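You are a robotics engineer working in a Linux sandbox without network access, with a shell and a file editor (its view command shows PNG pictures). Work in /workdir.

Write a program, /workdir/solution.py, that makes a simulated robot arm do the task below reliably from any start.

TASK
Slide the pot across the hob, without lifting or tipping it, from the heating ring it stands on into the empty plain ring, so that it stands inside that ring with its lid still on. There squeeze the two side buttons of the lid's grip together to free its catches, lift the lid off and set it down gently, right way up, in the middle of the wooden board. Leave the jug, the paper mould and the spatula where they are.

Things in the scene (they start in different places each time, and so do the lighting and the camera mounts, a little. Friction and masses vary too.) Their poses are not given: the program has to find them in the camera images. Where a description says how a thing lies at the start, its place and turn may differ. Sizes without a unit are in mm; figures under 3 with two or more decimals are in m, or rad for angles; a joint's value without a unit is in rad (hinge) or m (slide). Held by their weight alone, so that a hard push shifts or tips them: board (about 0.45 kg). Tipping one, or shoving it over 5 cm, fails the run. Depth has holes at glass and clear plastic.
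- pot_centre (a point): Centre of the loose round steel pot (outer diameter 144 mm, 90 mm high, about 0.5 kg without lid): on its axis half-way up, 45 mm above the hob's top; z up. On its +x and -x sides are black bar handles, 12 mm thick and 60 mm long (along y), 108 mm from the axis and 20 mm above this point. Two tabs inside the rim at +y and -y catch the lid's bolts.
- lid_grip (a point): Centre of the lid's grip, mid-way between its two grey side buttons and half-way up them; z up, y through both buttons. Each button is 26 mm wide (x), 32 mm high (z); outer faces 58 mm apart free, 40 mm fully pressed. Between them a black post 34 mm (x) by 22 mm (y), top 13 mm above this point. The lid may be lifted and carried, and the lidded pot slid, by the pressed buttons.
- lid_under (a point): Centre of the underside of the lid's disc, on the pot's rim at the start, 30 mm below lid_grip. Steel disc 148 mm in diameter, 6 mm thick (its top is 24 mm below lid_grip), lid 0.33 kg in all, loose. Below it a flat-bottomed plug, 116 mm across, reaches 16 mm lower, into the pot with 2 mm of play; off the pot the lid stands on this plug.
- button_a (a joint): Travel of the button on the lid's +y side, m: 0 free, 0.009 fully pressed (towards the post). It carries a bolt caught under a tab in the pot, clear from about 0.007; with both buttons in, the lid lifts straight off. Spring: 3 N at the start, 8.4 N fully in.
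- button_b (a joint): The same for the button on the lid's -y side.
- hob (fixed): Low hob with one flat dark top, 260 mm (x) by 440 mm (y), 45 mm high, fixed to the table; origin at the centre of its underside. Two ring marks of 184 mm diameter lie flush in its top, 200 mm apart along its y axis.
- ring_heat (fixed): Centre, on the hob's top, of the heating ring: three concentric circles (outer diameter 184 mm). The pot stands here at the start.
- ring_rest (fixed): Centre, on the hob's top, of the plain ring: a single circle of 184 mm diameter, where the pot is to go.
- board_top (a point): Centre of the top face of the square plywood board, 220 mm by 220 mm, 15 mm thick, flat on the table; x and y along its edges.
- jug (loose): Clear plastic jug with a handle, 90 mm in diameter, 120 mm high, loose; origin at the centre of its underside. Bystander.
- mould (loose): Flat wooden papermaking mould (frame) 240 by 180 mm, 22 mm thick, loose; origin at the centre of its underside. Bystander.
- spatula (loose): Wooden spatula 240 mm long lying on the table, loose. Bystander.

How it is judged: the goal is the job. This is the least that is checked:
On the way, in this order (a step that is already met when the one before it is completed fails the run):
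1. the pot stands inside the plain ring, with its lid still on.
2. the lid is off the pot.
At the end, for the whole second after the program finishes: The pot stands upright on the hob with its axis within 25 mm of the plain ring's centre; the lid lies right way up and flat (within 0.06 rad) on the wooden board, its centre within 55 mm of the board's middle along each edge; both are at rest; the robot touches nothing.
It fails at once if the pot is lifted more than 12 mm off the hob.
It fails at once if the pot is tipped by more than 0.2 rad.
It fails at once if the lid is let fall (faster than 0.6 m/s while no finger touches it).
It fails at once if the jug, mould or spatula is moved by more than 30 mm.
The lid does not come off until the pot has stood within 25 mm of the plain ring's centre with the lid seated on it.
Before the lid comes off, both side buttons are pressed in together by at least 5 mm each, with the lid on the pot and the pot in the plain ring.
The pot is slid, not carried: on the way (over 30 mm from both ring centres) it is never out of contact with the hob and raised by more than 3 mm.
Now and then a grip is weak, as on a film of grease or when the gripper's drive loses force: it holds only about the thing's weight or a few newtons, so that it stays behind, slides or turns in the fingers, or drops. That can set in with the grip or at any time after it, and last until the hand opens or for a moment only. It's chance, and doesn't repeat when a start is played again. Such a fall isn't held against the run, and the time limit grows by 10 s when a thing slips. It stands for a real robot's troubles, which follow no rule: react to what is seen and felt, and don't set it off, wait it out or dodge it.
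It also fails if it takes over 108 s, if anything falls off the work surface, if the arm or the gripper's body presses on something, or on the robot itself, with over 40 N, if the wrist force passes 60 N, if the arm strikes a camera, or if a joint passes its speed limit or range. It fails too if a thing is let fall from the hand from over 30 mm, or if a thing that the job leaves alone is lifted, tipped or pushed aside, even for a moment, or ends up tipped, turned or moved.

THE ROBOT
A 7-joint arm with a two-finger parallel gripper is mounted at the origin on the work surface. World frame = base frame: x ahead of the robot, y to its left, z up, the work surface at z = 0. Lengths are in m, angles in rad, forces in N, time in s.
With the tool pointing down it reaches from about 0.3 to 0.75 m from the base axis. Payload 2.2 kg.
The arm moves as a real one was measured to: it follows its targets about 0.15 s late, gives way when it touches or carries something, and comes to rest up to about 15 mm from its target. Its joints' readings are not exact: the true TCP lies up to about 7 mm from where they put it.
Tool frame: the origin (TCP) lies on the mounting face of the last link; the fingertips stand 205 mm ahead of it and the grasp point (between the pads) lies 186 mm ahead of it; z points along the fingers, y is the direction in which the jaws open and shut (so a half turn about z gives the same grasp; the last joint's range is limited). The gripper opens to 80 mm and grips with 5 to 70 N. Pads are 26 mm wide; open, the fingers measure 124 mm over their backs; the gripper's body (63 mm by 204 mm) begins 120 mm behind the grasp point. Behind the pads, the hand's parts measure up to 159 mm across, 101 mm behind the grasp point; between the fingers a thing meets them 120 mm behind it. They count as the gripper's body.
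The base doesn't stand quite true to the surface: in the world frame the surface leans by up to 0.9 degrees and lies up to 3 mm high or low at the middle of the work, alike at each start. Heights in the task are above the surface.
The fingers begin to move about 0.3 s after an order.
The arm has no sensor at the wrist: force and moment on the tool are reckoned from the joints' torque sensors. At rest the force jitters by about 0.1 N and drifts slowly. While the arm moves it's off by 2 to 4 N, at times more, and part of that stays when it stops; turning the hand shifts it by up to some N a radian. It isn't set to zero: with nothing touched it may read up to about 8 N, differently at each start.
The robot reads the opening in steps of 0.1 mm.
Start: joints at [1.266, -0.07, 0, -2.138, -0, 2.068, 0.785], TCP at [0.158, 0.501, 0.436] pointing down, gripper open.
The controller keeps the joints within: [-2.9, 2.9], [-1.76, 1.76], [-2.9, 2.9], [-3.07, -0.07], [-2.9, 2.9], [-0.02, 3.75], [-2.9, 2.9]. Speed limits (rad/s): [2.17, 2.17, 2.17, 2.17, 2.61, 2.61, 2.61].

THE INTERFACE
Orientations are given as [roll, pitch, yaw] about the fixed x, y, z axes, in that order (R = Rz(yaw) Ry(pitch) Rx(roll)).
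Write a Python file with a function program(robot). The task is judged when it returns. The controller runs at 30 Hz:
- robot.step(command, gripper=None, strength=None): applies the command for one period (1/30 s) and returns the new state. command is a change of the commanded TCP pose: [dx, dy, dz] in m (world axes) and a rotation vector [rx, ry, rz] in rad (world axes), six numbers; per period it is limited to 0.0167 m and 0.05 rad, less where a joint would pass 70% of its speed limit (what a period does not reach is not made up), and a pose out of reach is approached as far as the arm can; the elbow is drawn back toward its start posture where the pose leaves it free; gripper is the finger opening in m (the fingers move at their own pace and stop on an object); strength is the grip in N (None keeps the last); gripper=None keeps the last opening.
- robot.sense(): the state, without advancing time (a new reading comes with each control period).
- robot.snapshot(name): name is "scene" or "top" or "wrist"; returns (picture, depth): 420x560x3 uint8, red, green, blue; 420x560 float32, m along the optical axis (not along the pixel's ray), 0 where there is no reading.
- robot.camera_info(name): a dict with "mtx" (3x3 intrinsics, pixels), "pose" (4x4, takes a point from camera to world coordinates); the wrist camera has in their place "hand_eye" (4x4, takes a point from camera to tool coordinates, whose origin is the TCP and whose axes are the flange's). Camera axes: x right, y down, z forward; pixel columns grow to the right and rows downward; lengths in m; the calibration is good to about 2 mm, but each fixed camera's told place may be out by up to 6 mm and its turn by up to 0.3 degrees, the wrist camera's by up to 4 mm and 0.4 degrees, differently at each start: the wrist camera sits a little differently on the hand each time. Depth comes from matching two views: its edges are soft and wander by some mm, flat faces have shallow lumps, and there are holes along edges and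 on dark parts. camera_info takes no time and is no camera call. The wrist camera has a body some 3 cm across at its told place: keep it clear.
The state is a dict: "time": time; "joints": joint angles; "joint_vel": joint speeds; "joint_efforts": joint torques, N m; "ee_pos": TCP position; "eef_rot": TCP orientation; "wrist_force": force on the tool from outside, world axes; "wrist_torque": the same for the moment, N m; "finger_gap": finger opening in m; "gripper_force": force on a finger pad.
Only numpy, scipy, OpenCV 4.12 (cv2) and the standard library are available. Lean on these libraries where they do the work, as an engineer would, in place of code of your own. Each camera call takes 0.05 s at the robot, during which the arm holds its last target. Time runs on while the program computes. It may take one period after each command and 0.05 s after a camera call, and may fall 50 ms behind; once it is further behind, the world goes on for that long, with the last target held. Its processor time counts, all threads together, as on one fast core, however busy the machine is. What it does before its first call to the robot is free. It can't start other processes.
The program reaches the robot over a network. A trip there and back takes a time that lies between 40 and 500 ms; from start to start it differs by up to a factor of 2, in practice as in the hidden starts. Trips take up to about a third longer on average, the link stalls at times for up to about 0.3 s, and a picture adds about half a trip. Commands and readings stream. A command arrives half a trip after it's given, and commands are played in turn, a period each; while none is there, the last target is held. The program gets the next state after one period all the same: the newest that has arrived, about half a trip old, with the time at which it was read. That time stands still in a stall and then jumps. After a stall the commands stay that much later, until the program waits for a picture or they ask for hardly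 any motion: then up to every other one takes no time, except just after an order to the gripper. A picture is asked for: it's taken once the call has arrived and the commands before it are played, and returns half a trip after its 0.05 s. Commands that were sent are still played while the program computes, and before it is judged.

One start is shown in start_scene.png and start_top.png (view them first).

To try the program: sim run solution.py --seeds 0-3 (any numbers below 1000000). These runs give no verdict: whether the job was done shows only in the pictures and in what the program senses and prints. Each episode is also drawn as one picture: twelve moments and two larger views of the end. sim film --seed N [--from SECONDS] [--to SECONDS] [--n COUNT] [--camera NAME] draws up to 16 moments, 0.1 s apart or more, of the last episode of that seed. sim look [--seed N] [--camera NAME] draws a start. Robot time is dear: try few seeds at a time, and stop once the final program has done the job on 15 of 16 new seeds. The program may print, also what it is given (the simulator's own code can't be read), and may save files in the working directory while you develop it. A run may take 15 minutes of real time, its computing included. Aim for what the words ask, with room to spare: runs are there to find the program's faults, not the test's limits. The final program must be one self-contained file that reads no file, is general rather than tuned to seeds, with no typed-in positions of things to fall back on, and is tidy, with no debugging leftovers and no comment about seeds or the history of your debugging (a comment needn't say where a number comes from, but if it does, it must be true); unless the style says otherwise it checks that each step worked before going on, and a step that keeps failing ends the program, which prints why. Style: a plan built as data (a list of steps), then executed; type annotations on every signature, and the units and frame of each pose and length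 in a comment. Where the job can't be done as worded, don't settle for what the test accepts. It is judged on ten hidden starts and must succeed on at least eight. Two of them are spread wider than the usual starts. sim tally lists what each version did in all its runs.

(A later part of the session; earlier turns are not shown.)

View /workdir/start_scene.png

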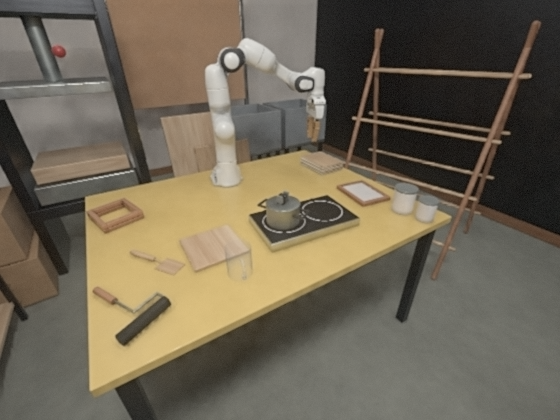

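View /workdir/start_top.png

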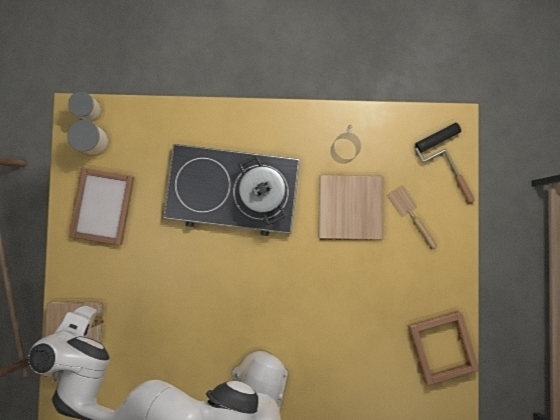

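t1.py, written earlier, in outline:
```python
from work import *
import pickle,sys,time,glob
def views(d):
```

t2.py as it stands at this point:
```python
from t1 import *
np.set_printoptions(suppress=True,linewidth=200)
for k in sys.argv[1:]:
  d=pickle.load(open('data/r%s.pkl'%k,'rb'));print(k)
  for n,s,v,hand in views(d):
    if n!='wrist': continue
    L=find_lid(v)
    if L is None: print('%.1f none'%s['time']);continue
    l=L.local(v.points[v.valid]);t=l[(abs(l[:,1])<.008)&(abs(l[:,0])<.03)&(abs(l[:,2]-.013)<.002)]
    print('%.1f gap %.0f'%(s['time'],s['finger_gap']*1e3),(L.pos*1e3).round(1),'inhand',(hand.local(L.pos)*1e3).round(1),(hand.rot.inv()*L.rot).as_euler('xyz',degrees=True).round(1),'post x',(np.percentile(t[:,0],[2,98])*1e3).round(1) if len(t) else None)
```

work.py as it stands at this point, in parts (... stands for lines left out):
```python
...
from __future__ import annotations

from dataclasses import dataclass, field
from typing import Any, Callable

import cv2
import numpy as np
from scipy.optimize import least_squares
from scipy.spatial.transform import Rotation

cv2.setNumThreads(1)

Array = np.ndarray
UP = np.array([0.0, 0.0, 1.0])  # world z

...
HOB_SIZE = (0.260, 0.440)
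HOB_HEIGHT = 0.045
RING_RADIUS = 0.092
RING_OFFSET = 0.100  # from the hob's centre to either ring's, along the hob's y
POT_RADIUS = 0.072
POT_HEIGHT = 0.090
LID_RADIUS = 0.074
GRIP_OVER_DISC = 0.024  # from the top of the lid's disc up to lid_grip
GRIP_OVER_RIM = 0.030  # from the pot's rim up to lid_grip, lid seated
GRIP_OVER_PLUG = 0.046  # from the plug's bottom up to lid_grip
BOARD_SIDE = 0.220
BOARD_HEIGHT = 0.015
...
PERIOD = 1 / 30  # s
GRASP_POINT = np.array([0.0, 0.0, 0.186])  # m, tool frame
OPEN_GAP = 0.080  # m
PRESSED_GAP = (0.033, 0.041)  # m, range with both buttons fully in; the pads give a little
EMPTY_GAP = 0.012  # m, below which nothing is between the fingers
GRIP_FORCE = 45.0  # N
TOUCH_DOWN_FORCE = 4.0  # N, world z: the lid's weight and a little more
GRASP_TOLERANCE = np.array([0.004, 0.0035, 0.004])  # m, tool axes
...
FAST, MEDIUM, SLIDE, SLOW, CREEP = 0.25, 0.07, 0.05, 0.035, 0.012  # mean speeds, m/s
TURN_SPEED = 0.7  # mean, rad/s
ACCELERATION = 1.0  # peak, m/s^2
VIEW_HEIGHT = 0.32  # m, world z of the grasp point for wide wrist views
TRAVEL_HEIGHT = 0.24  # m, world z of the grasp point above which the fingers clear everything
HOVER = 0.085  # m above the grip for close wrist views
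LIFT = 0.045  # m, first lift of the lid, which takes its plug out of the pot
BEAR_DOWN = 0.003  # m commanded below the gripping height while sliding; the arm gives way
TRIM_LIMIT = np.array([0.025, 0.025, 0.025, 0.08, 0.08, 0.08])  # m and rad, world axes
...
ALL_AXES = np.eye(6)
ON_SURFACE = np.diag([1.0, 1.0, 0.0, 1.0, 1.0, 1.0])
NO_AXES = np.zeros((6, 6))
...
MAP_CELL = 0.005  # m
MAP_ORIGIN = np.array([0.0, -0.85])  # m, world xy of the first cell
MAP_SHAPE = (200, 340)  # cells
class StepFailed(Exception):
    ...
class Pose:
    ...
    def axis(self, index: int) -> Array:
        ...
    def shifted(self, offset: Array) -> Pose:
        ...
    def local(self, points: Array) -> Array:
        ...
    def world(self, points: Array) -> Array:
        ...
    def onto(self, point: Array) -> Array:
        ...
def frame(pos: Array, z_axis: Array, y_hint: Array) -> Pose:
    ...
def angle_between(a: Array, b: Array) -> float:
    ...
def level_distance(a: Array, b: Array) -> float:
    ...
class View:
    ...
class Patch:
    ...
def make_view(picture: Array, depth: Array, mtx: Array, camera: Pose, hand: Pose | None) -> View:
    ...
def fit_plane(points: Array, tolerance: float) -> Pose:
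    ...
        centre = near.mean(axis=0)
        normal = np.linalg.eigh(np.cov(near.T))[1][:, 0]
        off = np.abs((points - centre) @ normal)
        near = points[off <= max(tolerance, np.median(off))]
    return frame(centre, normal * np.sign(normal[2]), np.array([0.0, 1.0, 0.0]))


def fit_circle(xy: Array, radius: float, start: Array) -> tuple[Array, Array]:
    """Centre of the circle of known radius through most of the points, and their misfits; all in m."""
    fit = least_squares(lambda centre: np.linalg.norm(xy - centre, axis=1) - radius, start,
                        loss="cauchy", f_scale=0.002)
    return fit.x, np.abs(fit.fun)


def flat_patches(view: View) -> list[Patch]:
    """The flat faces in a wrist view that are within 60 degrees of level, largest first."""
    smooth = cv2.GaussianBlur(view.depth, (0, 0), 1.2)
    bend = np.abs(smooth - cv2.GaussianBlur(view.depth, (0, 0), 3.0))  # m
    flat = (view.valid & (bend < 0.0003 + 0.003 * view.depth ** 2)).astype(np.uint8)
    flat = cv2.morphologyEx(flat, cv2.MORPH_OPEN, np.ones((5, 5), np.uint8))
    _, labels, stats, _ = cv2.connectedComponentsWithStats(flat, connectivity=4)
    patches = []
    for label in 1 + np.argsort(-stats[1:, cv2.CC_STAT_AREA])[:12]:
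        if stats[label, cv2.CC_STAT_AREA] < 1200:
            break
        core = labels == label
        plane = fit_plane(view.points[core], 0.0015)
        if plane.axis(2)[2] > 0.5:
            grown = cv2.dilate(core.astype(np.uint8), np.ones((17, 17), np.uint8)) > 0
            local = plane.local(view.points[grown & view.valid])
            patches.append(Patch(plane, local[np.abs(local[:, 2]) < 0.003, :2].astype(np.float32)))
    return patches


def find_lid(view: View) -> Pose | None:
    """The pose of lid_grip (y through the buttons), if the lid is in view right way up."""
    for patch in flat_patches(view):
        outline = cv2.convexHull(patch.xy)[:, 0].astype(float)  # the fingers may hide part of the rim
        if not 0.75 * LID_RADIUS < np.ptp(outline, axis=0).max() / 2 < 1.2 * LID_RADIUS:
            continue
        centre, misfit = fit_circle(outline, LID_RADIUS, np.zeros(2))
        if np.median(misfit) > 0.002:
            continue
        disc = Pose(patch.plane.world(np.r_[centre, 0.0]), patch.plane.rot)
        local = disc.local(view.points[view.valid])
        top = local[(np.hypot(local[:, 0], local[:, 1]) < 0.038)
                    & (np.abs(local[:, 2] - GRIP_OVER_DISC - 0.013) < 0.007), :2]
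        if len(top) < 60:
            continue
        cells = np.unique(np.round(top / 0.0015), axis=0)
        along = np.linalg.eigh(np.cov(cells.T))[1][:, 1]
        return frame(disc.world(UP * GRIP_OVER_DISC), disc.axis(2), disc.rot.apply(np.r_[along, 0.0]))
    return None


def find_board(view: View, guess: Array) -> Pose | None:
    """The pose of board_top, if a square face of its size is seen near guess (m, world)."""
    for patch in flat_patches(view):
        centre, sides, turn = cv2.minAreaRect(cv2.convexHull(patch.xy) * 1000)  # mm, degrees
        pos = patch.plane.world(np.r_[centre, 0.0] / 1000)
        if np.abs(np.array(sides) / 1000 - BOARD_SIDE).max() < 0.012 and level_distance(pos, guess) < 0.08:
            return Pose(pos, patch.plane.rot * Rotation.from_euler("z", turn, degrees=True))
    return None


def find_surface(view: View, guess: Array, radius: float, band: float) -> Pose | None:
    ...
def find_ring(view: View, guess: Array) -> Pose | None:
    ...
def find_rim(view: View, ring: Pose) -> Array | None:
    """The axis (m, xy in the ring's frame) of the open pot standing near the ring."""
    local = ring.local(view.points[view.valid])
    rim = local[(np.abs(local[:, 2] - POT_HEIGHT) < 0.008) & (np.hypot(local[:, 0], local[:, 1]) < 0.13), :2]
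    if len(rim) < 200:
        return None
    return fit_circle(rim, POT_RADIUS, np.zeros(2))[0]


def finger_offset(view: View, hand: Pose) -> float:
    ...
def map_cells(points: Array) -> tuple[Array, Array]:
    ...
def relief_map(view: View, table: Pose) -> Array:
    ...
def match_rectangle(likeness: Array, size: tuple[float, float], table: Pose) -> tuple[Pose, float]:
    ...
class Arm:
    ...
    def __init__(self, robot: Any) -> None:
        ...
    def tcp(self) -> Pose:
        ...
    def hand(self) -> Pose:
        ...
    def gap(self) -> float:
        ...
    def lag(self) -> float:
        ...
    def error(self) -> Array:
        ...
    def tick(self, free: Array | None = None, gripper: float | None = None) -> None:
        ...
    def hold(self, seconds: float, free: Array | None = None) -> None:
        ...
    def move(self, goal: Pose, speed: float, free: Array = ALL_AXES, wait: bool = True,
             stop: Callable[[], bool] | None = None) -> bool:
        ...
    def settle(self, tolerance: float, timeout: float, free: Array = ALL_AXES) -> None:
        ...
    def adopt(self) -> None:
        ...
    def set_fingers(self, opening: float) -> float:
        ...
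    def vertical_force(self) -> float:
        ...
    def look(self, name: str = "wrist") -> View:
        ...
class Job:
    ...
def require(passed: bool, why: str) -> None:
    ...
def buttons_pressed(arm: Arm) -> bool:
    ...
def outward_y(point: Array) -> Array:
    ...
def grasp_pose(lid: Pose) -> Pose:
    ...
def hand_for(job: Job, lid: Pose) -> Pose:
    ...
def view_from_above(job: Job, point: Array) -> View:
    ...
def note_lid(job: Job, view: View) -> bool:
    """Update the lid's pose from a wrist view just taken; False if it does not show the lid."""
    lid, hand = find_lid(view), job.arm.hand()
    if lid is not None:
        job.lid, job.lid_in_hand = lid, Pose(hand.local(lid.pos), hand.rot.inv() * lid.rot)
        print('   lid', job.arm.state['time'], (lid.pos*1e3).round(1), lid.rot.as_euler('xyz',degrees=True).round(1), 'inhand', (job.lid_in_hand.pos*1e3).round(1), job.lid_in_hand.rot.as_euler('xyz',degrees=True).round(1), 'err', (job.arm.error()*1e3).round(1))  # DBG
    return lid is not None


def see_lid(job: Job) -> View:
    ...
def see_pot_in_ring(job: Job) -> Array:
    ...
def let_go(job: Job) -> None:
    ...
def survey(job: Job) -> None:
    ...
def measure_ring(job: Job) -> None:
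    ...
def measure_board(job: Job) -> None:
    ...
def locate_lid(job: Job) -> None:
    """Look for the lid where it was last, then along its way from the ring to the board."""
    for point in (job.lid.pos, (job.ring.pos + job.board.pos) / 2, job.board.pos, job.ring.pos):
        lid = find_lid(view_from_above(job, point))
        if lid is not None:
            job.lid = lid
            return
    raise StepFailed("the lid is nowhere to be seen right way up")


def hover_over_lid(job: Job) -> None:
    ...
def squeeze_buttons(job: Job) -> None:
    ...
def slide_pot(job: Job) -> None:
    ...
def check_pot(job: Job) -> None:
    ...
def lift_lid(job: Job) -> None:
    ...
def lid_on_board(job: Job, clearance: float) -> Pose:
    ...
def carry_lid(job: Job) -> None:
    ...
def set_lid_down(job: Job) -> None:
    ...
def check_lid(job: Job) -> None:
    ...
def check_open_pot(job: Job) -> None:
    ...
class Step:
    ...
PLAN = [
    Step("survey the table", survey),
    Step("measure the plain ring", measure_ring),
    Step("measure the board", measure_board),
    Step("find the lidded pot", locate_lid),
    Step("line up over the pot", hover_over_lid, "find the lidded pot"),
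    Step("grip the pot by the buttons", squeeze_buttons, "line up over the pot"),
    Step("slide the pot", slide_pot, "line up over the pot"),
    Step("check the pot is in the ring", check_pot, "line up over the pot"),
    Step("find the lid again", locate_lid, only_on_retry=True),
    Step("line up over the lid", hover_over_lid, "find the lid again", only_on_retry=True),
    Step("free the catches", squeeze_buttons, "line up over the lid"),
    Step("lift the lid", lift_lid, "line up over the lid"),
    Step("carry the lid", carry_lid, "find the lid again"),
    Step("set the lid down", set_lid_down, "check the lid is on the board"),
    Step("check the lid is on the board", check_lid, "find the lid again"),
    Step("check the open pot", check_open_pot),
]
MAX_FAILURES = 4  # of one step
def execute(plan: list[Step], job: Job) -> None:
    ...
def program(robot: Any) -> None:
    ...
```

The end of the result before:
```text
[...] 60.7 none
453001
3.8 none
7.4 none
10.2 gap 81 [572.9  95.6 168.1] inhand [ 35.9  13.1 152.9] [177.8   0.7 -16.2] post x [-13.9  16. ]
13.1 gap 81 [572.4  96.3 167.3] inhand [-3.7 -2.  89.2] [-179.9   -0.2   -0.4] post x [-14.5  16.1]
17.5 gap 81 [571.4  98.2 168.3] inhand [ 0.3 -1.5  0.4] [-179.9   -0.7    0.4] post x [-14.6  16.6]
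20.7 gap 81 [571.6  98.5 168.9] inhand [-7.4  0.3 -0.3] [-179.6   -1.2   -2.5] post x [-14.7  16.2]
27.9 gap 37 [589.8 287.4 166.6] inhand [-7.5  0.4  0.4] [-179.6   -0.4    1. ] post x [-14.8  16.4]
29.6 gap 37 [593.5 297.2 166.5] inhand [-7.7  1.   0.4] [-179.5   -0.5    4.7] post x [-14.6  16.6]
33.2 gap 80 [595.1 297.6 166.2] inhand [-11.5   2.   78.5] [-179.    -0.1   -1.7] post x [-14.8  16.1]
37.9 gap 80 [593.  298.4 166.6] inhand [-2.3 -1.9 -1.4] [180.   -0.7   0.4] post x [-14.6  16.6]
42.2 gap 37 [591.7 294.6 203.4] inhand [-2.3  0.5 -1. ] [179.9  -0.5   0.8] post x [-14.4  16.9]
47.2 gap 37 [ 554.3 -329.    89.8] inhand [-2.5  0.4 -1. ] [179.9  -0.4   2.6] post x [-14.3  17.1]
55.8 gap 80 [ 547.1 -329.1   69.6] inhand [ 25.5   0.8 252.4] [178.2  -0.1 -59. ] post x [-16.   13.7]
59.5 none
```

```bash
cd /workdir; cat > t3.py <<'E'
from t1 import *
d=pickle.load(open('data/r%s.pkl'%sys.argv[1],'rb'))
ims=[]
for n,s,v,hand in views(d):
    if any(abs(s['time']-float(t))<.2 for t in sys.argv[2:]):
        bend=np.abs(cv2.GaussianBlur(v.depth,(0,0),1.2)-cv2.GaussianBlur(v.depth,(0,0),3.))
        ims.append(np.vstack([((v.valid&(bend<0.0003 + 0.003 * v.depth ** 2))*255).astype('u1'),v.gray.astype('u1')]))
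        for p in flat_patches(v):
            o=cv2.convexHull(p.xy)[:,0].astype(float);c,m=fit_circle(o,LID_RADIUS,np.zeros(2))
            print(s['time'],len(p.xy),f(p.plane),np.ptp(o,axis=0),c,np.median(m))
cv2.imwrite('m.png',np.hstack(ims))
E
OMP_NUM_THREADS=1 python3 t3.py 442626 15.5 20.9 40.3 44.2
```

View /workdir/m.png

```text
15.4833 49399 ([661.2, 126.5, 44.4], [-1.5, -0.5, -0.0]) [0.25160681 0.20354141] [0.04339987 0.01495822] 0.07004333681325703
15.4833 43764 ([792.5, -163.7, 7.8], [-1.4, -0.5, 0.0]) [0.2779097  0.44124366] [ 0.04079648 -0.02836065] 0.177129608031659
15.4833 22027 ([683.3, -15.0, 144.2], [-1.8, 0.3, 0.0]) [0.10319765 0.13598078] [-0.03486536 -0.01640236] 0.0005107835396391674
15.4833 14441 ([438.5, -122.7, 3.4], [-1.4, -0.5, 0.0]) [0.21511118 0.27150527] [ 0.04560546 -0.07499999] 0.02172687834437383
15.4833 11395 ([736.4, -106.8, 50.9], [-1.4, -0.6, 0.0]) [0.10774719 0.14351317] [-0.00170657  0.01337392] 0.003422646280080044
15.4833 7747 ([606.3, -53.9, 144.4], [-0.6, -2.1, 0.0]) [0.07627813 0.09766367] [0.04423826 0.02399463] 0.0009606082301248375
15.4833 5391 ([466.9, 163.0, -3.4], [-1.4, -0.6, -0.0]) [0.12296666 0.09950661] [-0.00499195  0.00688601] 0.01932411494734336
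15.4833 3670 ([732.3, 10.9, 48.1], [-2.3, 1.0, -0.0]) [0.05810029 0.06846689] [-0.04773337 -0.03078604] 0.006052453240214632
15.4833 2751 ([650.9, -29.1, 181.5], [-1.2, -0.6, 0.0]) [0.03749751 0.03158776] [-0.01499668  0.07493312] 0.00944505210268956
20.8667 53043 ([667.7, 126.4, 44.5], [-1.4, -0.6, 0.0]) [0.25222825 0.21603028] [ 0.04378915 -0.0747894 ] 0.06448519873501259
20.8667 45832 ([804.7, -146.9, 7.5], [-1.4, -0.6, -0.0]) [0.27138468 0.45638312] [0.04842214 0.02086244] 0.13021262900860492
20.8667 19288 ([686.2, -13.7, 144.1], [-2.0, 0.5, 0.0]) [0.09214316 0.1282277 ] [0.00080438 0.00105474] 0.019955135181446357
20.8667 12547 ([440.1, -126.7, 3.4], [-1.4, -0.6, 0.0]) [0.21688441 0.27165269] [ 0.04222686 -0.07117215] 0.005404122421966404
20.8667 11552 ([736.5, -106.0, 50.9], [-1.4, -0.5, 0.0]) [0.09959986 0.14330393] [-0.00490498  0.00923265] 0.006349129709047892
20.8667 7415 ([608.5, -55.7, 144.4], [-1.0, -1.4, 0.0]) [0.08576871 0.10452843] [-0.02330572 -0.01561642] 0.01367778182952286
20.8667 4940 ([466.0, 166.1, -3.5], [-1.3, -0.6, 0.0]) [0.12271911 0.09346827] [-0.02336868 -0.00759346] 0.005100170730743404
20.8667 3414 ([728.4, 7.7, 48.2], [-1.8, 0.2, -0.0]) [0.05792455 0.06853122] [-0.04749022 -0.02503043] 0.0029976448237348796
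20.8667 2561 ([651.8, -29.4, 181.5], [-1.3, -0.3, 0.0]) [0.03768519 0.03183436] [-0.05176313 -0.03053483] 0.007153821341772622
40.3417 46763 ([651.6, 358.8, -3.5], [-1.2, -0.7, 0.0]) [0.40882744 0.17583302] [-0.07610168 -0.0187117 ] 0.1012825706315139
40.3417 33293 ([852.5, 71.9, 5.0], [-1.2, -0.7, 0.0]) [0.14862215 0.34524839] [ 0.01418808 -0.01068808] 0.08723580513236844
40.3417 26247 ([745.3, 26.6, 49.7], [-1.2, -0.6, -0.0]) [0.11828829 0.29969645] [ 0.01410406 -0.01079976] 0.07706741900852192
40.3417 18412 ([702.5, 179.4, 142.0], [-1.7, 0.4, -0.0]) [0.09138594 0.12726356] [0.02034407 0.01184625] 0.012521412485254853
40.3417 13244 ([715.5, 250.2, 44.7], [-1.3, -0.7, 0.0]) [0.25099468 0.10560531] [ 0.02331773 -0.02097637] 0.06849661723599497
40.3417 8329 ([435.1, 106.1, -0.9], [-1.2, -0.7, -0.0]) [0.13694419 0.24435689] [0.00213072 0.06126294] 0.025016280956930544
40.3417 7459 ([624.2, 138.4, 141.9], [-0.8, -1.5, 0.0]) [0.08305998 0.10741818] [ 0.00417032 -0.01488821] 0.03242353468260881
40.3417 3194 ([555.9, 10.1, 47.7], [-1.5, -1.6, 0.0]) [0.07317412 0.09617825] [-0.03283949  0.01800665] 0.0013669597039057818
40.3417 3283 ([742.6, 198.2, 46.2], [-0.5, -2.0, 0.0]) [0.05343919 0.06856763] [-0.05811756 -0.0082047 ] 0.009625733319771096
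40.3417 2498 ([667.8, 162.7, 179.3], [-1.5, -0.7, 0.0]) [0.0368526  0.03072375] [-0.05549736 -0.02444873] 0.009462763943069413
44.1917 95805 ([714.4, 245.9, -0.1], [-1.2, -0.7, -0.0]) [0.72831674 0.61160211] [-0.0610364   0.25270912] 0.3710274926996093
44.1917 29992 ([727.2, -12.9, 50.6], [-1.2, -0.7, 0.0]) [0.18127235 0.33293813] [0.00577804 0.01029669] 0.10200920419656138
44.1917 18452 ([706.9, 180.2, 179.7], [-1.6, 0.4, 0.0]) [0.10227411 0.13687655] [-0.03791188 -0.01885983] 0.0005882328914925058
44.1917 10381 ([720.5, 248.4, 44.9], [-1.3, -0.7, -0.0]) [0.25381164 0.10985139] [ 0.01821333 -0.02239534] 0.013373069165154856
44.1917 5099 ([425.3, 46.8, 0.3], [-1.1, -0.8, 0.0]) [0.13102463 0.15456729] [-0.00211011 -0.00221883] 0.0033424612885698396
44.1917 2807 ([612.8, -241.7, 8.9], [-1.1, -0.7, 0.0]) [0.13662063 0.06946723] [ 0.01484488 -0.02852474] 0.005084207124221224
44.1917 2859 ([671.5, 164.5, 217.0], [-1.3, -0.5, 0.0]) [0.03711648 0.03309654] [ 0.01789603 -0.06055006] 0.0037353538128159086
44.1917 3056 ([619.5, 138.6, 179.7], [0.2, -3.4, 0.0]) [0.04778803 0.06079266] [0.04974243 0.040925  ] 0.008723128666341451
44.1917 2338 ([744.2, 196.7, 46.5], [0.0, -3.3, 0.0]) [0.05550854 0.06399618] [ 0.01828932 -0.04053868] 0.0026530104550642475
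```

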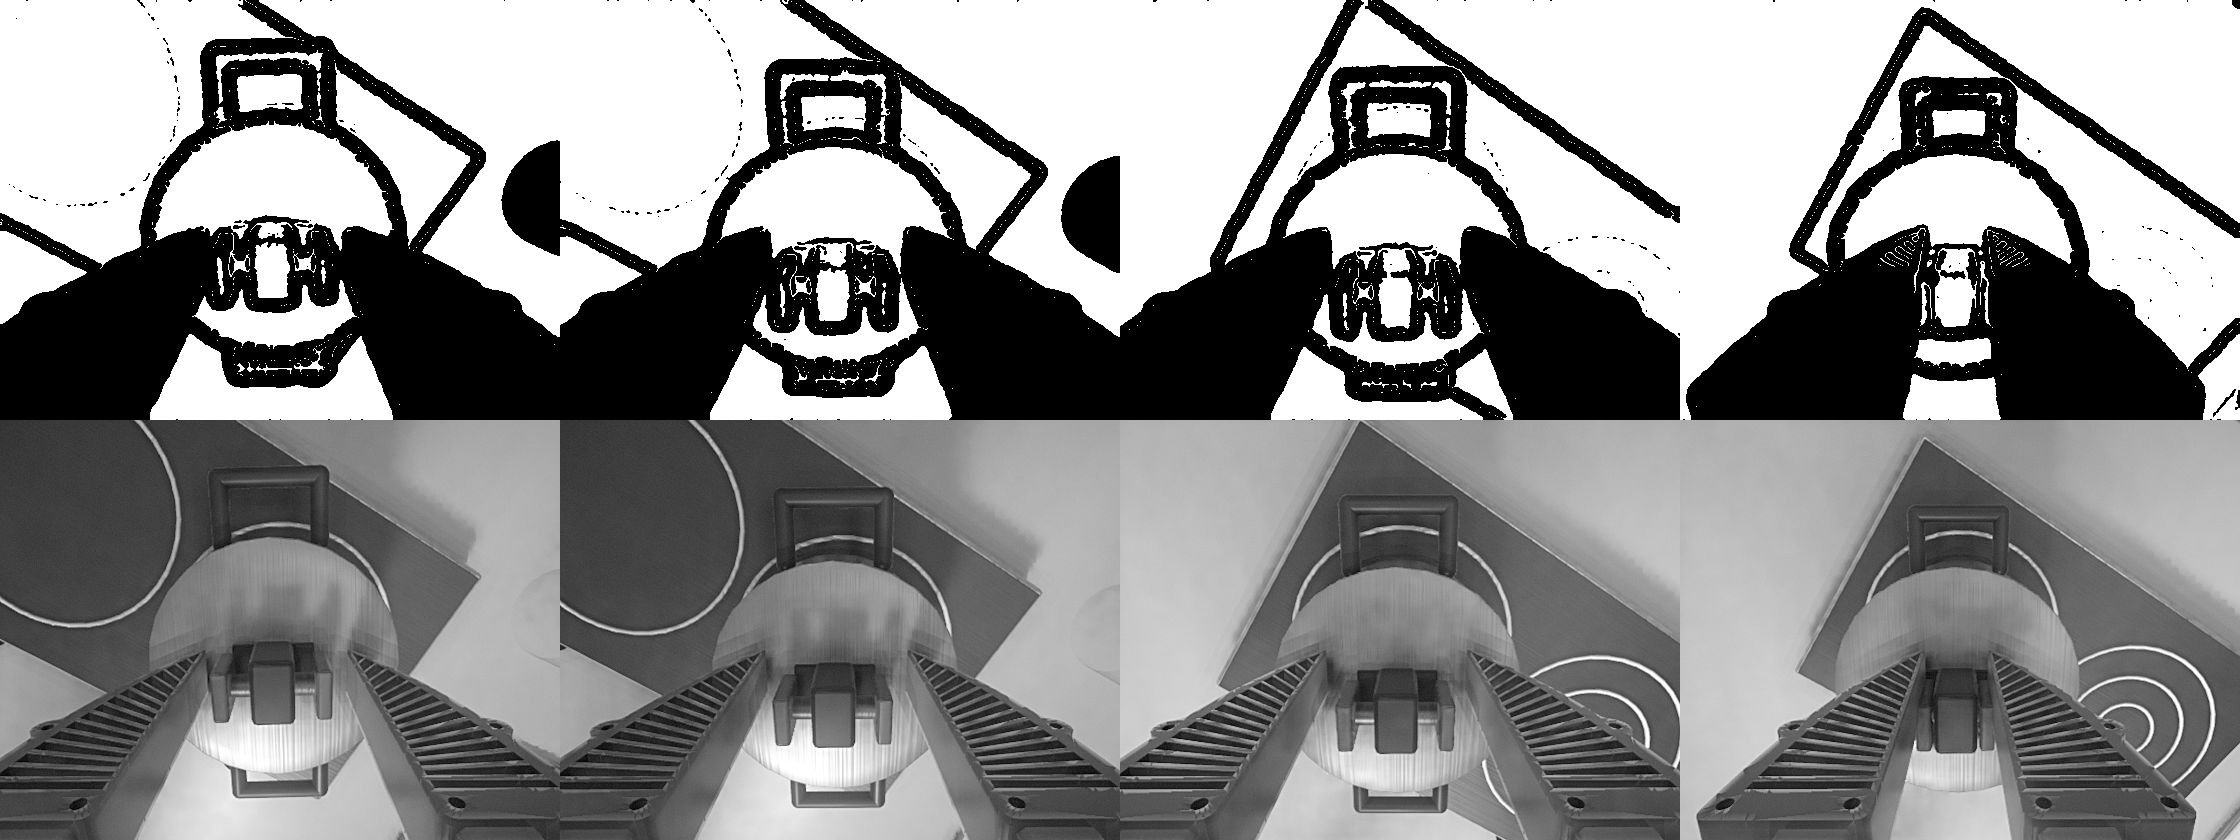

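```bash
cd /workdir; python3 - <<'E'
s=open('work.py').read()
def rep(a,b):
    global s
    assert s.count(a)==1,a
    s=s.replace(a,b)
def between(a,b,new):
    global s
    i=s.index(a);j=s.index(b,i)
    s=s[:i]+new+s[j:]
between("def fit_circle(","def flat_patches(",'''def fit_circle(xy: Array, radius: float) -> tuple[Array, Array]:
    """Centre of the circle of known radius through most of the points, and their misfits; all in m."""
    xy = xy[::max(1, len(xy) // 200)]
    starts = xy.mean(axis=0) + np.mgrid[-0.07:0.07:36j, -0.07:0.07:36j].reshape(2, -1).T
    start = starts[np.minimum(np.abs(cdist(starts, xy) - radius), 0.006).sum(axis=1).argmin()]
    fit = least_squares(lambda centre: np.linalg.norm(xy - centre, axis=1) - radius, start,
                        loss="cauchy", f_scale=0.002)
    return fit.x, np.abs(fit.fun)


''')
rep("from scipy.spatial.t","from scipy.spatial.distance import cdist\nfrom scipy.spatial.t")
rep("fit_circle(rim, POT_RADIUS, np.zeros(2))","fit_circle(rim, POT_RADIUS)")
between("def find_lid(","def find_board(",'''def find_lid(view: View) -> Pose | None:
    """The pose of lid_grip (y through the buttons), if the lid is in view right way up."""
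    for patch in flat_patches(view):
        outline = cv2.convexHull(patch.xy)[:, 0].astype(float)  # the fingers may hide part of the rim
        if not 0.7 * LID_RADIUS < np.ptp(outline, axis=0).max() / 2 < 1.2 * LID_RADIUS:
            continue
        centre, misfit = fit_circle(outline, LID_RADIUS)
        if np.median(misfit) > 0.002:
            continue
        middle = patch.plane.world(np.r_[centre, 0.0])
        points = view.points[view.valid]
        x, y, z = Pose(middle, patch.plane.rot).local(points).T  # m, from the top of the disc
        radii = np.hypot(x, y)
        face = points[(np.abs(z) < 0.004) & (radii > 0.045) & (radii < LID_RADIUS - 0.006)]
        grip_top = np.c_[x, y][(np.abs(z - GRIP_OVER_DISC - 0.013) < 0.007) & (radii < 0.038)]
        if len(face) < 500 or len(grip_top) < 60:
            continue
        disc = fit_plane(face, 0.001)
        cells = np.unique(np.round(grip_top / 0.0015), axis=0)
        through = patch.plane.rot.apply(np.r_[np.linalg.eigh(np.cov(cells.T))[1][:, 1], 0.0])
        return frame(disc.onto(middle) + GRIP_OVER_DISC * disc.axis(2), disc.axis(2), through)
    return None


''')
rep('''    if lid is not None:
        job.lid, job.lid_in_hand''','''    if lid is not None:
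        if buttons_pressed(job.arm):  # the pads hide the buttons, but also square them to the hand
            lid = frame(lid.pos, lid.axis(2), hand.axis(1))
        job.lid, job.lid_in_hand''')
open('work.py','w').write(s)
E
OMP_NUM_THREADS=1 python3 t2.py 442626 466032 441568
cat > inj.py <<'E'


# fault injection for development: keyed on the episode's order in FAULTS
import os as _os2
class _Inj:
    def __init__(s,r,f): s.r=r; s.f=f; s.closed=False; s.n=0; s.on=False; s.done=False; s.k=0; s.p0=None; s.last=None
    def sense(s): return s.r.sense()
    def camera_info(s,n): return s.r.camera_info(n)
    def snapshot(s,n): return s.r.snapshot(n)
    def step(s,c,gripper=None,strength=None):
        kind,grip_no,dist=s.f
        if gripper is not None:
            s.closed=gripper<0.04; s.n+=s.closed; s.p0=np.zeros(3)
            if not s.closed and s.on: s.on=False; s.done=True
        if s.closed and s.n==grip_no and not s.done:
            s.p0+=c[:3]
            if not s.on and (np.linalg.norm(s.p0[:2]) if dist>=0 else s.p0[2])>=abs(dist): s.on=True; print('INJECT',kind,s.r.sense()['time'])
        if s.on:
            s.k+=1
            if kind=='weak': strength=5
            if kind=='drop':
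                if s.k==1: gripper=0.066
                if s.k==16: gripper=0.0
        return s.r.step(c,gripper=gripper,strength=strength)
_prog0=program
def program(robot):
    k=int(open('/workdir/k.txt').read()); open('/workdir/k.txt','w').write(str(k+1))
    f=FAULTS[k%len(FAULTS)]; print('fault',f)
    _prog0(_Inj(robot,f))
E
echo 0 > k.txt; (cat work.py; echo "FAULTS=[('weak',1,0.08),('weak',2,-0.008),('drop',2,0.005),('drop',2,0.12)]"; cat inj.py logw.py) > dev.py; for i in 5 6 7 8; do sim run dev.py --seeds $i; done
```

```text
442626
4.0 gap 81 [653.2 -29.5 168.1] inhand [-36.5 187.7 151.4] [178.9   1.8 -10.2] post x [-12.4  17.4]
7.2 none
9.6 gap 81 [649.5 -31.9 168.3] inhand [ 39.5   9.8 152.8] [178.4  -0.6 -29.9] post x [-14.7  16. ]
12.5 gap 81 [649.3 -32.1 167.8] inhand [-5.9 -4.7 88. ] [179.9   0.    2. ] post x [-14.1  16.2]
15.5 gap 81 [648.2 -30.8 168.3] inhand [ 0.2 -1.2  1.6] [-179.8   -0.    -1.4] post x [-14.   17.4]
18.4 gap 81 [648.5 -31.5 168.5] inhand [-7.4  2.4  1.3] [-180.     0.7   -0.9] post x [-14.   17.1]
20.9 gap 81 [648.9 -31.3 168.3] inhand [-12.7  -0.8   1.8] [179.9   1.4  -1.1] post x [-13.7  17.2]
27.4 gap 36 [656.3 147.  166. ] inhand [-13.7   0.1   2.2] [-180.     1.8   -0.1] post x [-13.4  17.4]
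28.9 gap 36 [664.7 161.2 166. ] inhand [-13.4   0.7   2.2] [179.4   1.7 -19.8] post x [-14.   18.1]
32.2 gap 80 [666.5 160.2 166. ] inhand [-17.    0.7  81.2] [-179.7    1.8   -0.3] post x [-15.1  15.8]
36.0 gap 80 [664.5 161.1 165.6] inhand [-1.2 -1.7  1.7] [-179.9   -0.4    1.1] post x [-13.5  17.6]
38.9 gap 80 [665.5 161.5 165.9] inhand [-9.7  1.3  1.2] [179.8   1.1   0.4] post x [-14.   17.1]
40.3 gap 80 [664.8 160.9 166. ] inhand [-16.1   0.4   1.4] [179.7   1.2  -0.8] post x [-13.3  17.2]
44.2 gap 36 [668.7 161.8 203.8] inhand [-16.2   0.6   1.9] [179.2   1.  -33.6] post x [-13.8  20.6]
48.7 gap 36 [ 503.2 -388.3   88.8] inhand [-16.1  -0.1   1.8] [179.8   1.3  -2.9] post x [-14.1  17.2]
58.2 gap 80 [ 500.8 -384.3   68.5] inhand [ 19.1  -3.5 253.1] [178.9   0.3 -65.7] post x [-17.9  12.1]
61.5 none
466032
3.7 gap 81 [593.7  64.6 172.2] inhand [-45.4 172.1 152. ] [-179.4    0.5   35.7] post x [-13.6  16.8]
6.9 none
9.3 gap 81 [590.8  62.9 171.7] inhand [ 27.6  -5.1 148.7] [178.8  -0.4  19.7] post x [-14.9  15. ]
12.2 gap 81 [591.5  62.8 170.9] inhand [ 0.6 -0.9 88.6] [179.8   0.4  -1.4] post x [-15.   15.7]
16.2 gap 81 [588.3  65.4 171.3] inhand [-3.  -1.   0.8] [-179.7   -0.1   -3.1] post x [-14.   17.3]
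19.3 gap 81 [588.   65.1 171.8] inhand [-7.8  1.4  0.6] [-179.9    0.1    0.6] post x [-13.9  17.1]
22.3 gap 81 [588.9  64.7 171.5] inhand [-11.3   0.6   1.9] [179.8   1.4  -1.4] post x [-13.4  17.2]
30.3 gap 36 [571.4 257.7 169.1] inhand [-16.3  -0.    1.9] [-179.3    1.3   28. ] post x [-14.6  18.8]
31.9 gap 36 [576.6 265.5 169. ] inhand [-16.4  -0.5   1.9] [-179.3    1.3   20. ] post x [-13.7  18.2]
35.4 gap 80 [578.5 263.8 169.1] inhand [-20.    4.6  80.3] [-179.6    1.     1.4] post x [-13.7  16.2]
40.1 gap 80 [576.7 266.3 169.2] inhand [-2.6 -1.4  0.3] [179.7  -0.2  -1.7] post x [-13.7  17. ]
44.2 gap 37 [576.7 264.5 205.3] inhand [-2.8  0.2  0.6] [179.8  -0.3   0.7] post x [-13.8  17.3]
48.7 gap 37 [ 527.9 -266.5   94.3] inhand [-3.  -0.4  0.6] [179.8  -0.3  -2.7] post x [-13.8  17.3]
57.5 gap 80 [ 521.  -267.9   71.9] inhand [ 25.1   3.1 252.3] [178.5   1.  -17.7] post x [-14.   16.1]
60.7 none
441568
3.9 gap 81 [673.9  92.2 171.2] inhand [-30.5 206.5 150.9] [-179.4    1.4   43.5] post x [-14.2  16.8]
7.4 none
10.3 gap 81 [671.8  87.6 171.3] inhand [ 37.7  26.1 149.8] [178.6   0.8  25.2] post x [-15.2  15.3]
13.2 gap 81 [672.6  89.7 169.9] inhand [-2.2 -3.2 89.4] [-179.7    0.5    0.9] post x [-14.2  16.2]
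17.3 gap 81 [670.2  91.5 170.6] inhand [-2.3 -3.5  0.8] [-179.9   -0.1   -1.8] post x [-13.8  17.4]
24.6 gap 37 [639.2 285.3 168.4] inhand [-2.  -2.4  0.8] [-179.9   -0.8   -1.8] post x [-13.9  17.2]
26.3 gap 37 [636.6 291.6 168.3] inhand [-2.2 -2.4  0.8] [-179.5   -0.4   -5.9] post x [-13.8  17.3]
29.9 gap 80 [638.2 289.5 168.5] inhand [-3.4  5.9 78.5] [-179.4   -0.1    0.6] post x [-15.   16.5]
34.7 gap 80 [636.7 292.  168.6] inhand [-4.3 -2.  -1.7] [-180.    -0.    -2.1] post x [-14.3  17.1]
38.9 gap 37 [632.8 289.7 207.2] inhand [-4.2 -2.5 -1.1] [-180.    -0.    -5.1] post x [-14.3  17.3]
43.8 gap 37 [ 573.7 -312.9   93. ] inhand [-4.4 -2.4 -1.1] [-179.9    0.    -7. ] post x [-13.9  17.6]
52.8 none
56.3 none
seed 5: ran (64.68 s, 0.79 s of it while the program computed)
  peaks (forces smoothed over 0.04 s; joint_speed as a share of its limit): {'wrist_N': 6.86, 'joint_speed': 0.37}
  printed:
    fault ('weak', 1, 0.08)
      0.0 s  survey the table
      0.4 s  measure the plain ring
       ring [653.   -9.5  48.6] [ 0.         -0.00126988  0.        ] 0.5361333333333334
      4.5 s  measure the board
       board [ 555.  -275.    18.1] [ 559.1 -285.8   22.8]
      6.8 s  find the lidded pot
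      9.8 s  line up over the pot
       lid 12.8167 [673.7 198.8 167. ] [ -1.   -1.1 -10.6] inhand [-2.1  3.1 86.9] [-1.799e+02 -1.000e-01  8.000e-01] err [-2.3 -3.2 -0.7 -0.3  0.1 -0.6]
     12.8 s  grip the pot by the buttons
       lid 15.9083 [672.3 199.8 167.2] [ -1.   -1.1 -10.9] inhand [-1.  -0.8  2.2] [179.9  -0.2  -0.2] err [ 0.7 -0.1 -1.4 -1.5  2.3  6.8]
       gap 0.036736 44.90217447280884 [ 0.3 -0.1 -1.7 -2.   3.5  7.2]
     17.4 s  slide the pot
    INJECT weak 19.4917
    23.2 s: 'slide the pot' failed: the grip gave way while sliding
     23.2 s  line up over the pot
       lid 25.6833 [665.4  91.1 167.6] [ -1.2  -1.1 -11.8] inhand [ 7.1  1.8 88.5] [1.795e+02 1.000e-01 9.000e-01] err [ 3.5  0.1 -2.1 -5.7 -1.8 -0.3]
     25.7 s  grip the pot by the buttons
       lid 30.1333 [660.6  92.6 168.4] [-1.2 -1.  -9.9] inhand [-3.5 -1.9 -0.1] [-179.9    0.    -2. ] err [ 1.7  1.1  0.2  0.1 -0.1  2.5]
       gap 0.036736 44.90758091211319 [ 1.8  0.8 -0.1  1.   1.7  2.6]
     31.7 s  slide the pot
       lid 35.225 [652.2  -9.8 169.5] [  1.3   1.  168.4] inhand [-3.4  0.3  0.4] [179.5   0.3 180. ] err [ 0.5 -1.5 -2.2  9.1  0.7 -6.5]
       ring again [ 2.  -1.   0.9]
       pot in ring [ -1.5  -2.4 120. ]
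     38.0 s  check the pot is in the ring
       lid 38.6417 [653.2 -12.1 169.6] [-1.4 -0.9 -9.8] inhand [-4.   1.4 81.9] [179.9  -1.5  -1.8] err [ 0.4 -0.5  1.1  3.9 21.7 -7.6]
       ring again [ 1. -1.  0.]
       pot in ring [ -1.4  -3.8 120.1]
     38.6 s  free the catches
       lid 43.2333 [651.2 -10.4 170.2] [-1.3 -0.9 -9.5] inhand [-3.3 -1.  -1.8] [-1.799e+02  1.000e-01  2.000e-01] err [-1.1 -0.1  2.2 -0.6 -1.9 -7.8]
       gap 0.036608 44.98241454362869 [-0.9 -0.3  1.9 -2.2 -0.8 -6.9]
     44.7 s  lift the lid
       lid 47.2 [646.4 -11.1 208.1] [  1.2   1.3 170.5] inhand [-2.5 -0.3 -0.8] [-1.799e+02 -1.000e-01  1.800e+02] err [ 5.3 -0.1  6.3 -0.8  6.1  1.4]
     47.2 s  carry the lid
     50.2 s  set the lid down
       lid 50.7833 [ 563.  -288.3   96.4] [  0.9   1.  172.2] inhand [-2.5 -0.3 -0.8] [180.   -0.2 180. ] err [ -4.4   4.4  -2.6  -7.    6.4 -29.4]
       borne 1.0408031890904064 [ -5.1   0.4  -5.5 -17.8  11.7  -1.2]
       borne 3.4352382678749644 [ -5.1   0.3  -5.8 -18.2  12.   -5.2]
       borne 5.994543961196167 [ -5.2   0.1 -10.4 -17.9  12.3  -8.5]
     58.2 s  check the lid is on the board
       lid on board [ 4.2 -7.3 45.9] 0.00232155862376557
     60.7 s  check the open pot
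       open pot [ 3.6 -0.9]
    63.1 s: done, the pot is in the plain ring and its lid on the board.
    log 451514
seed 5 drawn, picture: /workdir/pics/film_9_5.png
1 run
seed 6: ran (65.19 s, 1.3 s of it while the program computed)
  peaks (forces smoothed over 0.04 s; joint_speed as a share of its limit): {'wrist_N': 6.45, 'joint_speed': 0.47}
  printed:
    fault ('weak', 2, -0.008)
      0.0 s  survey the table
      0.3 s  measure the plain ring
       ring [659.2 -83.5  53.8] [ 0.         -0.00147704  0.        ] 0.42500000000000016
      4.5 s  measure the board
       board [ 350.  -285.    18.9] [ 348.5 -292.3   26.8]
      6.9 s  find the lidded pot
      9.8 s  line up over the pot
       lid 12.8917 [671.4 123.9 173.2] [ -0.6  -1.3 -32. ] inhand [-4.5  2.8 84.6] [-179.6   -0.2   -0.3] err [-2.2 -0.7  0.   4.5  1.4  1.5]
     12.9 s  grip the pot by the buttons
       lid 17.3417 [674.  126.6 172.5] [ -0.5  -1.2 -32.1] inhand [ 1.1 -3.1  1.3] [-179.9   -0.3   -0.3] err [ 0.1 -0.8  0.5  1.1  3.8  6.2]
       gap 0.036608 44.98825192451477 [-0.8 -1.1  0.1 -0.4  5.2  7. ]
     18.8 s  slide the pot
       lid 24.2833 [656.2 -81.2 174.8] [  0.9   1.1 147.5] inhand [-0.  -0.2  1.6] [-179.6    0.4 -180. ] err [ 1.3 -3.7 -1.8 -0.5  0.4  0.7]
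       ring again [ 1. -1.  1.]
       pot in ring [ -2.8   0.4 120.1]
     27.0 s  check the pot is in the ring
       lid 27.475 [657.  -84.2 174.8] [ -0.9  -1.2 -32. ] inhand [ 0.9  0.2 81.1] [178.9  -0.7  -0.6] err [ 1.9 -0.9  3.8 -6.8 11.7  2. ]
       ring again [-0. -1. -0.]
       pot in ring [ -2.   -1.6 120.1]
     27.5 s  free the catches
       lid 31.3833 [655.8 -82.4 175.4] [ -0.9  -1.2 -31.8] inhand [-0.7 -1.4  0.5] [-1.799e+02 -1.000e-01  2.000e-01] err [ 1.3 -0.2 -0.1  1.4 -0.7 -7.2]
       gap 0.036736 45.00813379883766 [ 1.4 -0.4 -0.4  1.2  0.8 -7.4]
     32.9 s  lift the lid
    INJECT weak 33.1833
       lid 34.2417 [658.8 -82.9 189.7] [  0.6  -2.  -32.6] inhand [-0.3 -0.2  1.5] [-179.1   -0.5    1.1] err [-3.4 -0.6  6.6  1.5 22.5 -1.3]
    38.0 s: 'lift the lid' failed: the grip is not sound: gap 50.6 mm, lid 1 mm lower in the fingers
     38.0 s  line up over the lid
       lid 40.1083 [651.  -84.2 174.8] [ -0.8  -1.2 -33.1] inhand [ -3.5   6.7 101.1] [178.7  -0.7   0.7] err [ 1.5 -2.8 -0.3  1.7 -2.5 -3.2]
     40.1 s  free the catches
       lid 44.525 [649.4 -82.5 175.3] [ -0.8  -1.2 -32.6] inhand [-2.1 -1.1  0.3] [-1.799e+02  1.000e-01 -3.000e-01] err [ 0.4  0.4  0.1  0.7 -0.7 -2.9]
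       gap 0.036736 44.99997898936272 [ 0.4  0.2 -0.2  1.3  0.8 -2.2]
     46.0 s  lift the lid
       lid 48.2167 [643.1 -82.1 214.1] [  0.7   1.3 147. ] inhand [-1.6 -0.4  1. ] [1.799e+02 1.000e-01 1.800e+02] err [ 6.4 -1.   5.8  0.1  2.1  0.9]
     48.2 s  carry the lid
     51.3 s  set the lid down
       lid 51.775 [ 347.6 -292.4  100.3] [  2.2   2.7 148.3] inhand [-1.8 -0.4  0.9] [1.799e+02 1.000e-01 1.800e+02] err [  0.7   2.7  -2.6  22.1  19.2 -22.4]
       borne 2.0685477060909023 [ 5.4 -4.8 -3.4 -5.  -8.6  3. ]
       borne 3.8540620564555335 [ 4.9 -4.5 -4.6 -4.6 -7.8  2.9]
       borne 8.045283213567522 [ 4.7 -4.5 -9.5 -4.3 -7.   2.9]
     58.8 s  check the lid is on the board
       lid on board [-8.2 -4.4 46. ] 0.0006031806706183195
     61.1 s  check the open pot
       open pot [-4.4 -5.6]
    63.6 s: done, the pot is in the plain ring and its lid on the board.
    log 478683
seed 6 drawn, picture: /workdir/pics/film_10_6.png
1 run
seed 7: ran (104.19 s, 2.01 s of it while the program computed)
  peaks (forces smoothed over 0.04 s; joint_speed as a share of its limit): {'wrist_N': 7.43, 'joint_speed': 0.53}
  printed:
    fault ('drop', 2, 0.005)
      0.0 s  survey the table
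      0.4 s  measure the plain ring
       ring [588.4 344.1  49.7] [0.         0.00079688 0.        ] 0.45833333333333326
      3.3 s  measure the board
       board [ 535.  -395.    20.6] [ 532.3 -401.3   29.1]
      7.2 s  find the lidded pot
     10.3 s  line up over the pot
       lid 13.2917 [568.1 145.3 171.9] [-1.7  0.2 32.2] inhand [-0.4 -2.5 85.5] [-179.5    0.2   -0.6] err [-2.2  0.7 -0.1 10.   2.4 -3.5]
     13.3 s  grip the pot by the buttons
       lid 17.3583 [567.3 147.5 170.2] [-1.5  0.2 32.2] inhand [ 0.9 -2.5  2.2] [-179.9   -0.     0. ] err [ 0.4  0.3  0.4 -0.6 -0.6 -0.6]
       gap 0.036736 44.97726917266846 [ 0.2 -0.   0.2 -1.8  0.3  0.7]
     18.8 s  slide the pot
       lid 24.1083 [587.7 338.  168.7] [   1.5    0.  -147.8] inhand [ 0.4 -0.5  2. ] [-179.8   -0.6  180. ] err [  1.5   4.5  -4.3  -0.1 -10.3   0.2]
       ring again [ 0.   2.  -0.6]
       pot in ring [  1.1 -10.6 119.5]
       lid 25.55 [591.5 345.9 168.7] [   1.5    0.  -147.7] inhand [ 0.8 -0.2  2. ] [179.9  -0.2 180. ] err [-1.2  4.6 -4.4  0.3 -2.8 -2. ]
       ring again [1.  0.  0.1]
       pot in ring [  3.8  -2.7 119.5]
     28.3 s  check the pot is in the ring
       lid 28.8333 [593.1 344.5 169.4] [-1.5 -0.  31.8] inhand [-1.8  5.6 77.1] [-1.794e+02  1.000e-01  4.000e-01] err [-1.7 -0.5  5.   6.4  4.4 -1. ]
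       ring again [-0.  -1.   0.7]
       pot in ring [  5.4  -3.1 119.5]
     28.8 s  free the catches
       lid 33.1083 [591.2 344.6 169.3] [-1.4 -0.  32.2] inhand [-0.8 -1.1  1.3] [-179.9   -0.    -1. ] err [ 0.7  0.4 -0.2 -0.7  0.5 11.1]
       gap 0.036608 45.00004291534424 [ 0.9  0.6 -0.5 -1.2  0.3 11.7]
     34.6 s  lift the lid
       lid 36.875 [587.2 340.8 208.1] [   1.4    0.2 -149. ] inhand [ 0.1 -0.2  2. ] [ 1.799e+02  1.000e-01 -1.800e+02] err [ 4.9  3.3  5.7 -1.   2.7  1.7]
     36.9 s  carry the lid
    INJECT drop 37.3083
    42.0 s: 'carry the lid' failed: the lid slipped out of the fingers
     42.0 s  find the lid again
     44.1 s  line up over the lid
       lid 47.85 [569.3 192.2  96.3] [-1.3  1.  65.4] inhand [ 4.7 -1.9 84.1] [-1.799e+02  2.000e-01 -1.000e-01] err [-2.6  0.5 -0.4  2.5  6.8 -2. ]
     47.9 s  free the catches
       lid 52.2917 [567.7 193.7  96.1] [-1.2  0.8 66.4] inhand [-0.2 -2.6 -0.6] [-179.7    0.5   -0.7] err [-0.9 -0.6  1.7  5.7  1.  -5.3]
       gap 0.036608 44.999011158943176 [-0.7 -0.9  1.5  4.6  1.7 -3. ]
     53.8 s  lift the lid
       lid 56.125 [563.9 191.4 135.7] [   1.4   -0.9 -114.7] inhand [-0.3 -0.8 -0.3] [179.8  -0.3 180. ] err [5.1 1.8 5.4 1.  1.9 5. ]
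     56.1 s  carry the lid
     60.5 s  set the lid down
       lid 61.0167 [ 541.1 -405.6   93.2] [ 0.000e+00 -1.000e-01 -1.144e+02] inhand [-0.4  0.5 -0.3] [179.8  -0.3 180. ] err [ -7.7   5.4   6.9 -21.4  -1.5  -6.1]
       borne 7.994148427139875 [ -2.4   3.7  -1.9  -5.9   5.2 -25.1]
     66.1 s  check the lid is on the board
    70.3 s: 'check the lid is on the board' failed: the wrist camera does not show the lid on the board
     70.3 s  find the lid again
     76.7 s  line up over the lid
       lid 80.6917 [ 533.6 -400.7   75.7] [-0.7  1.3 67.6] inhand [-0.2 -0.3 84.1] [179.9  -0.3 178.4] err [ -1.9  -0.8   1.6 -10.5   6.7   5.6]
     80.7 s  free the catches
       lid 83.6833 [ 535.2 -399.9   74.5] [-0.7  1.2 66.5] inhand [-0.5 -1.6  3.4] [-179.9    0.2 -179.3] err [ 0.1 -1.  -1.2  2.4  1.1  5.2]
       gap 0.036608 45.00345021486282 [-0.6 -0.6 -1.6  3.5  3.4  2.8]
     85.2 s  lift the lid
       lid 87.5 [ 533.9 -399.6  110.7] [-0.7  1.1 67.5] inhand [-0.4 -0.5  3.8] [-179.8    0.2 -180. ] err [ 1.  -0.5  8.7 -1.3 -0.5 -2. ]
     87.5 s  carry the lid
     88.4 s  set the lid down
       lid 88.925 [ 520.2 -393.9   95.8] [ 1.1  1.3 68. ] inhand [-0.2  0.3  3.8] [-179.8    0.2  180. ] err [ 10.   -5.7   4.9 -15.  -24.1  -7.7]
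       borne 2.933211025953943 [  2.9   0.   -0.3   1.7 -10.7   1.2]
       borne 6.506982773465885 [  3.1  -0.1  -4.    1.4 -10.8   1.4]
     95.0 s  check the lid is on the board
       lid on board [-8.8  1.4 45.9] 0.002997531473312468
     98.6 s  check the open pot
       open pot [12.   8.6]
    102.6 s: done, the pot is in the plain ring and its lid on the board.
    log 438352
seed 7 drawn, picture: /workdir/pics/film_11_7.png
1 run
seed 8: ran (72.18 s, 1.3 s of it while the program computed)
  peaks (forces smoothed over 0.04 s; joint_speed as a share of its limit): {'wrist_N': 5.66, 'joint_speed': 0.4}
  printed:
    fault ('drop', 2, 0.12)
      0.0 s  survey the table
      0.3 s  measure the plain ring
       ring [623.3 184.1  47.6] [0.         0.00118181 0.        ] 0.43610000000000004
      3.7 s  measure the board
       board [ 440.  -315.    19.7] [ 441.1 -322.1   24.1]
      6.8 s  find the lidded pot
     10.5 s  line up over the pot
       lid 13.6833 [599.2 391.4 166.3] [ -1.   -1.1 -11.3] inhand [-7.   4.6 84.3] [179.9  -0.5  -0.2] err [-5.3 -4.5  1.  -4.8  3.9  2.2]
     13.7 s  grip the pot by the buttons
       lid 18.0917 [598.  394.2 166.7] [ -0.9  -1.1 -10.6] inhand [-2.2 -2.   0.1] [179.8  -0.2  -1. ] err [-0.7 -0.3  0.5 -4.4  3.8  5.6]
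       gap 0.036736 44.92918387055397 [-1.5 -0.8  0.1 -5.3  5.2  5.7]
     19.5 s  slide the pot
       lid 25.0833 [622.  189.6 168.7] [  1.2   1.  168.3] inhand [-3.3  0.2  0.4] [-179.4    0.3 -180. ] err [ 0.7 -6.9 -0.2 -0.6 -1.3  0.5]
       ring again [1.  0.  0.9]
       pot in ring [ -0.8   2.6 120.4]
     27.8 s  check the pot is in the ring
       lid 28.2667 [623.3 185.5 168.5] [ -1.2  -1.  -12.8] inhand [-0.6 -3.  82. ] [178.6  -0.8   1.1] err [  3.5   0.7   3.6 -11.   11.3   0.9]
       ring again [-0.  -2.  -0.4]
       pot in ring [  0.6   0.3 120.4]
     28.3 s  free the catches
       lid 32.35 [621.7 188.3 169.2] [ -1.2  -1.  -11.6] inhand [-1.  -2.4  0.3] [-179.9    0.    -1.3] err [ 1.2 -0.2 -0.1 -0.1 -0.2  2.5]
       gap 0.036864 44.86457169055939 [ 1.2 -1.  -0.5 -0.6  2.7  0.4]
     33.8 s  lift the lid
       lid 36.1 [615.4 184.7 207.8] [  1.1   1.1 167.1] inhand [-0.7 -0.   1.2] [1.8e+02 1.0e-01 1.8e+02] err [ 6.   1.9  5.9 -1.   1.8  1.7]
     36.1 s  carry the lid
    INJECT drop 37.1333
    41.8 s: 'carry the lid' failed: the lid slipped out of the fingers
     41.8 s  find the lid again
     43.4 s  line up over the lid
       lid 46.5167 [ 492.  -149.8   61. ] [-9.   1.2 -0.8] inhand [ 0.5 -4.  78.5] [-179.7   -0.     0.3] err [-4.4  1.6  2.1  0.8  7.6 -2.2]
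     46.5 s  free the catches
       lid 49.4083 [ 492.9 -148.5   60.4] [-8.8  1.2 -0.2] inhand [ 0.1 -2.2  3.4] [-179.8   -0.2   -0.7] err [-0.9  0.5 -2.1  1.3  4.6  2.5]
       gap 0.036608 44.96068015694618 [-1.4  0.9 -2.5  4.4  4.8  2.1]
     50.8 s  lift the lid
       lid 53.125 [ 491.7 -150.7   96.1] [  9.5  -1.4 178. ] inhand [ 0.2 -0.   3.9] [179.8   0.4 180. ] err [ 1.8 -0.4  9.5  8.  -2.1 17.4]
     53.1 s  carry the lid
     56.2 s  set the lid down
       lid 56.6333 [ 450.4 -325.9  101.9] [  1.3  -0.3 179. ] inhand [ 0.1 -0.1  3.9] [179.8   0.4 180. ] err [ -9.5   6.3  -6.9 -11.7  -5.2 -11.8]
       borne 0.32434688824114244 [-5.5  2.4 -9.9 -8.   5.4  3.2]
       borne 0.5742025975203224 [ -5.8   1.7  -9.7 -11.3   7.4   3.9]
       borne 2.981611345997168 [ -6.2   1.4 -10.3 -13.2   9.6   4.3]
       borne 6.2036215584692584 [ -6.4   1.2 -15.8 -14.4  11.7   5.1]
     64.9 s  check the lid is on the board
       lid on board [-4.3 -5.8 46. ] 0.0013578513489925644
     67.5 s  check the open pot
       open pot [ 3.7 -0.4]
    70.6 s: done, the pot is in the plain ring and its lid on the board.
    log 473517
seed 8 drawn, picture: /workdir/pics/film_12_8.png
1 run
```

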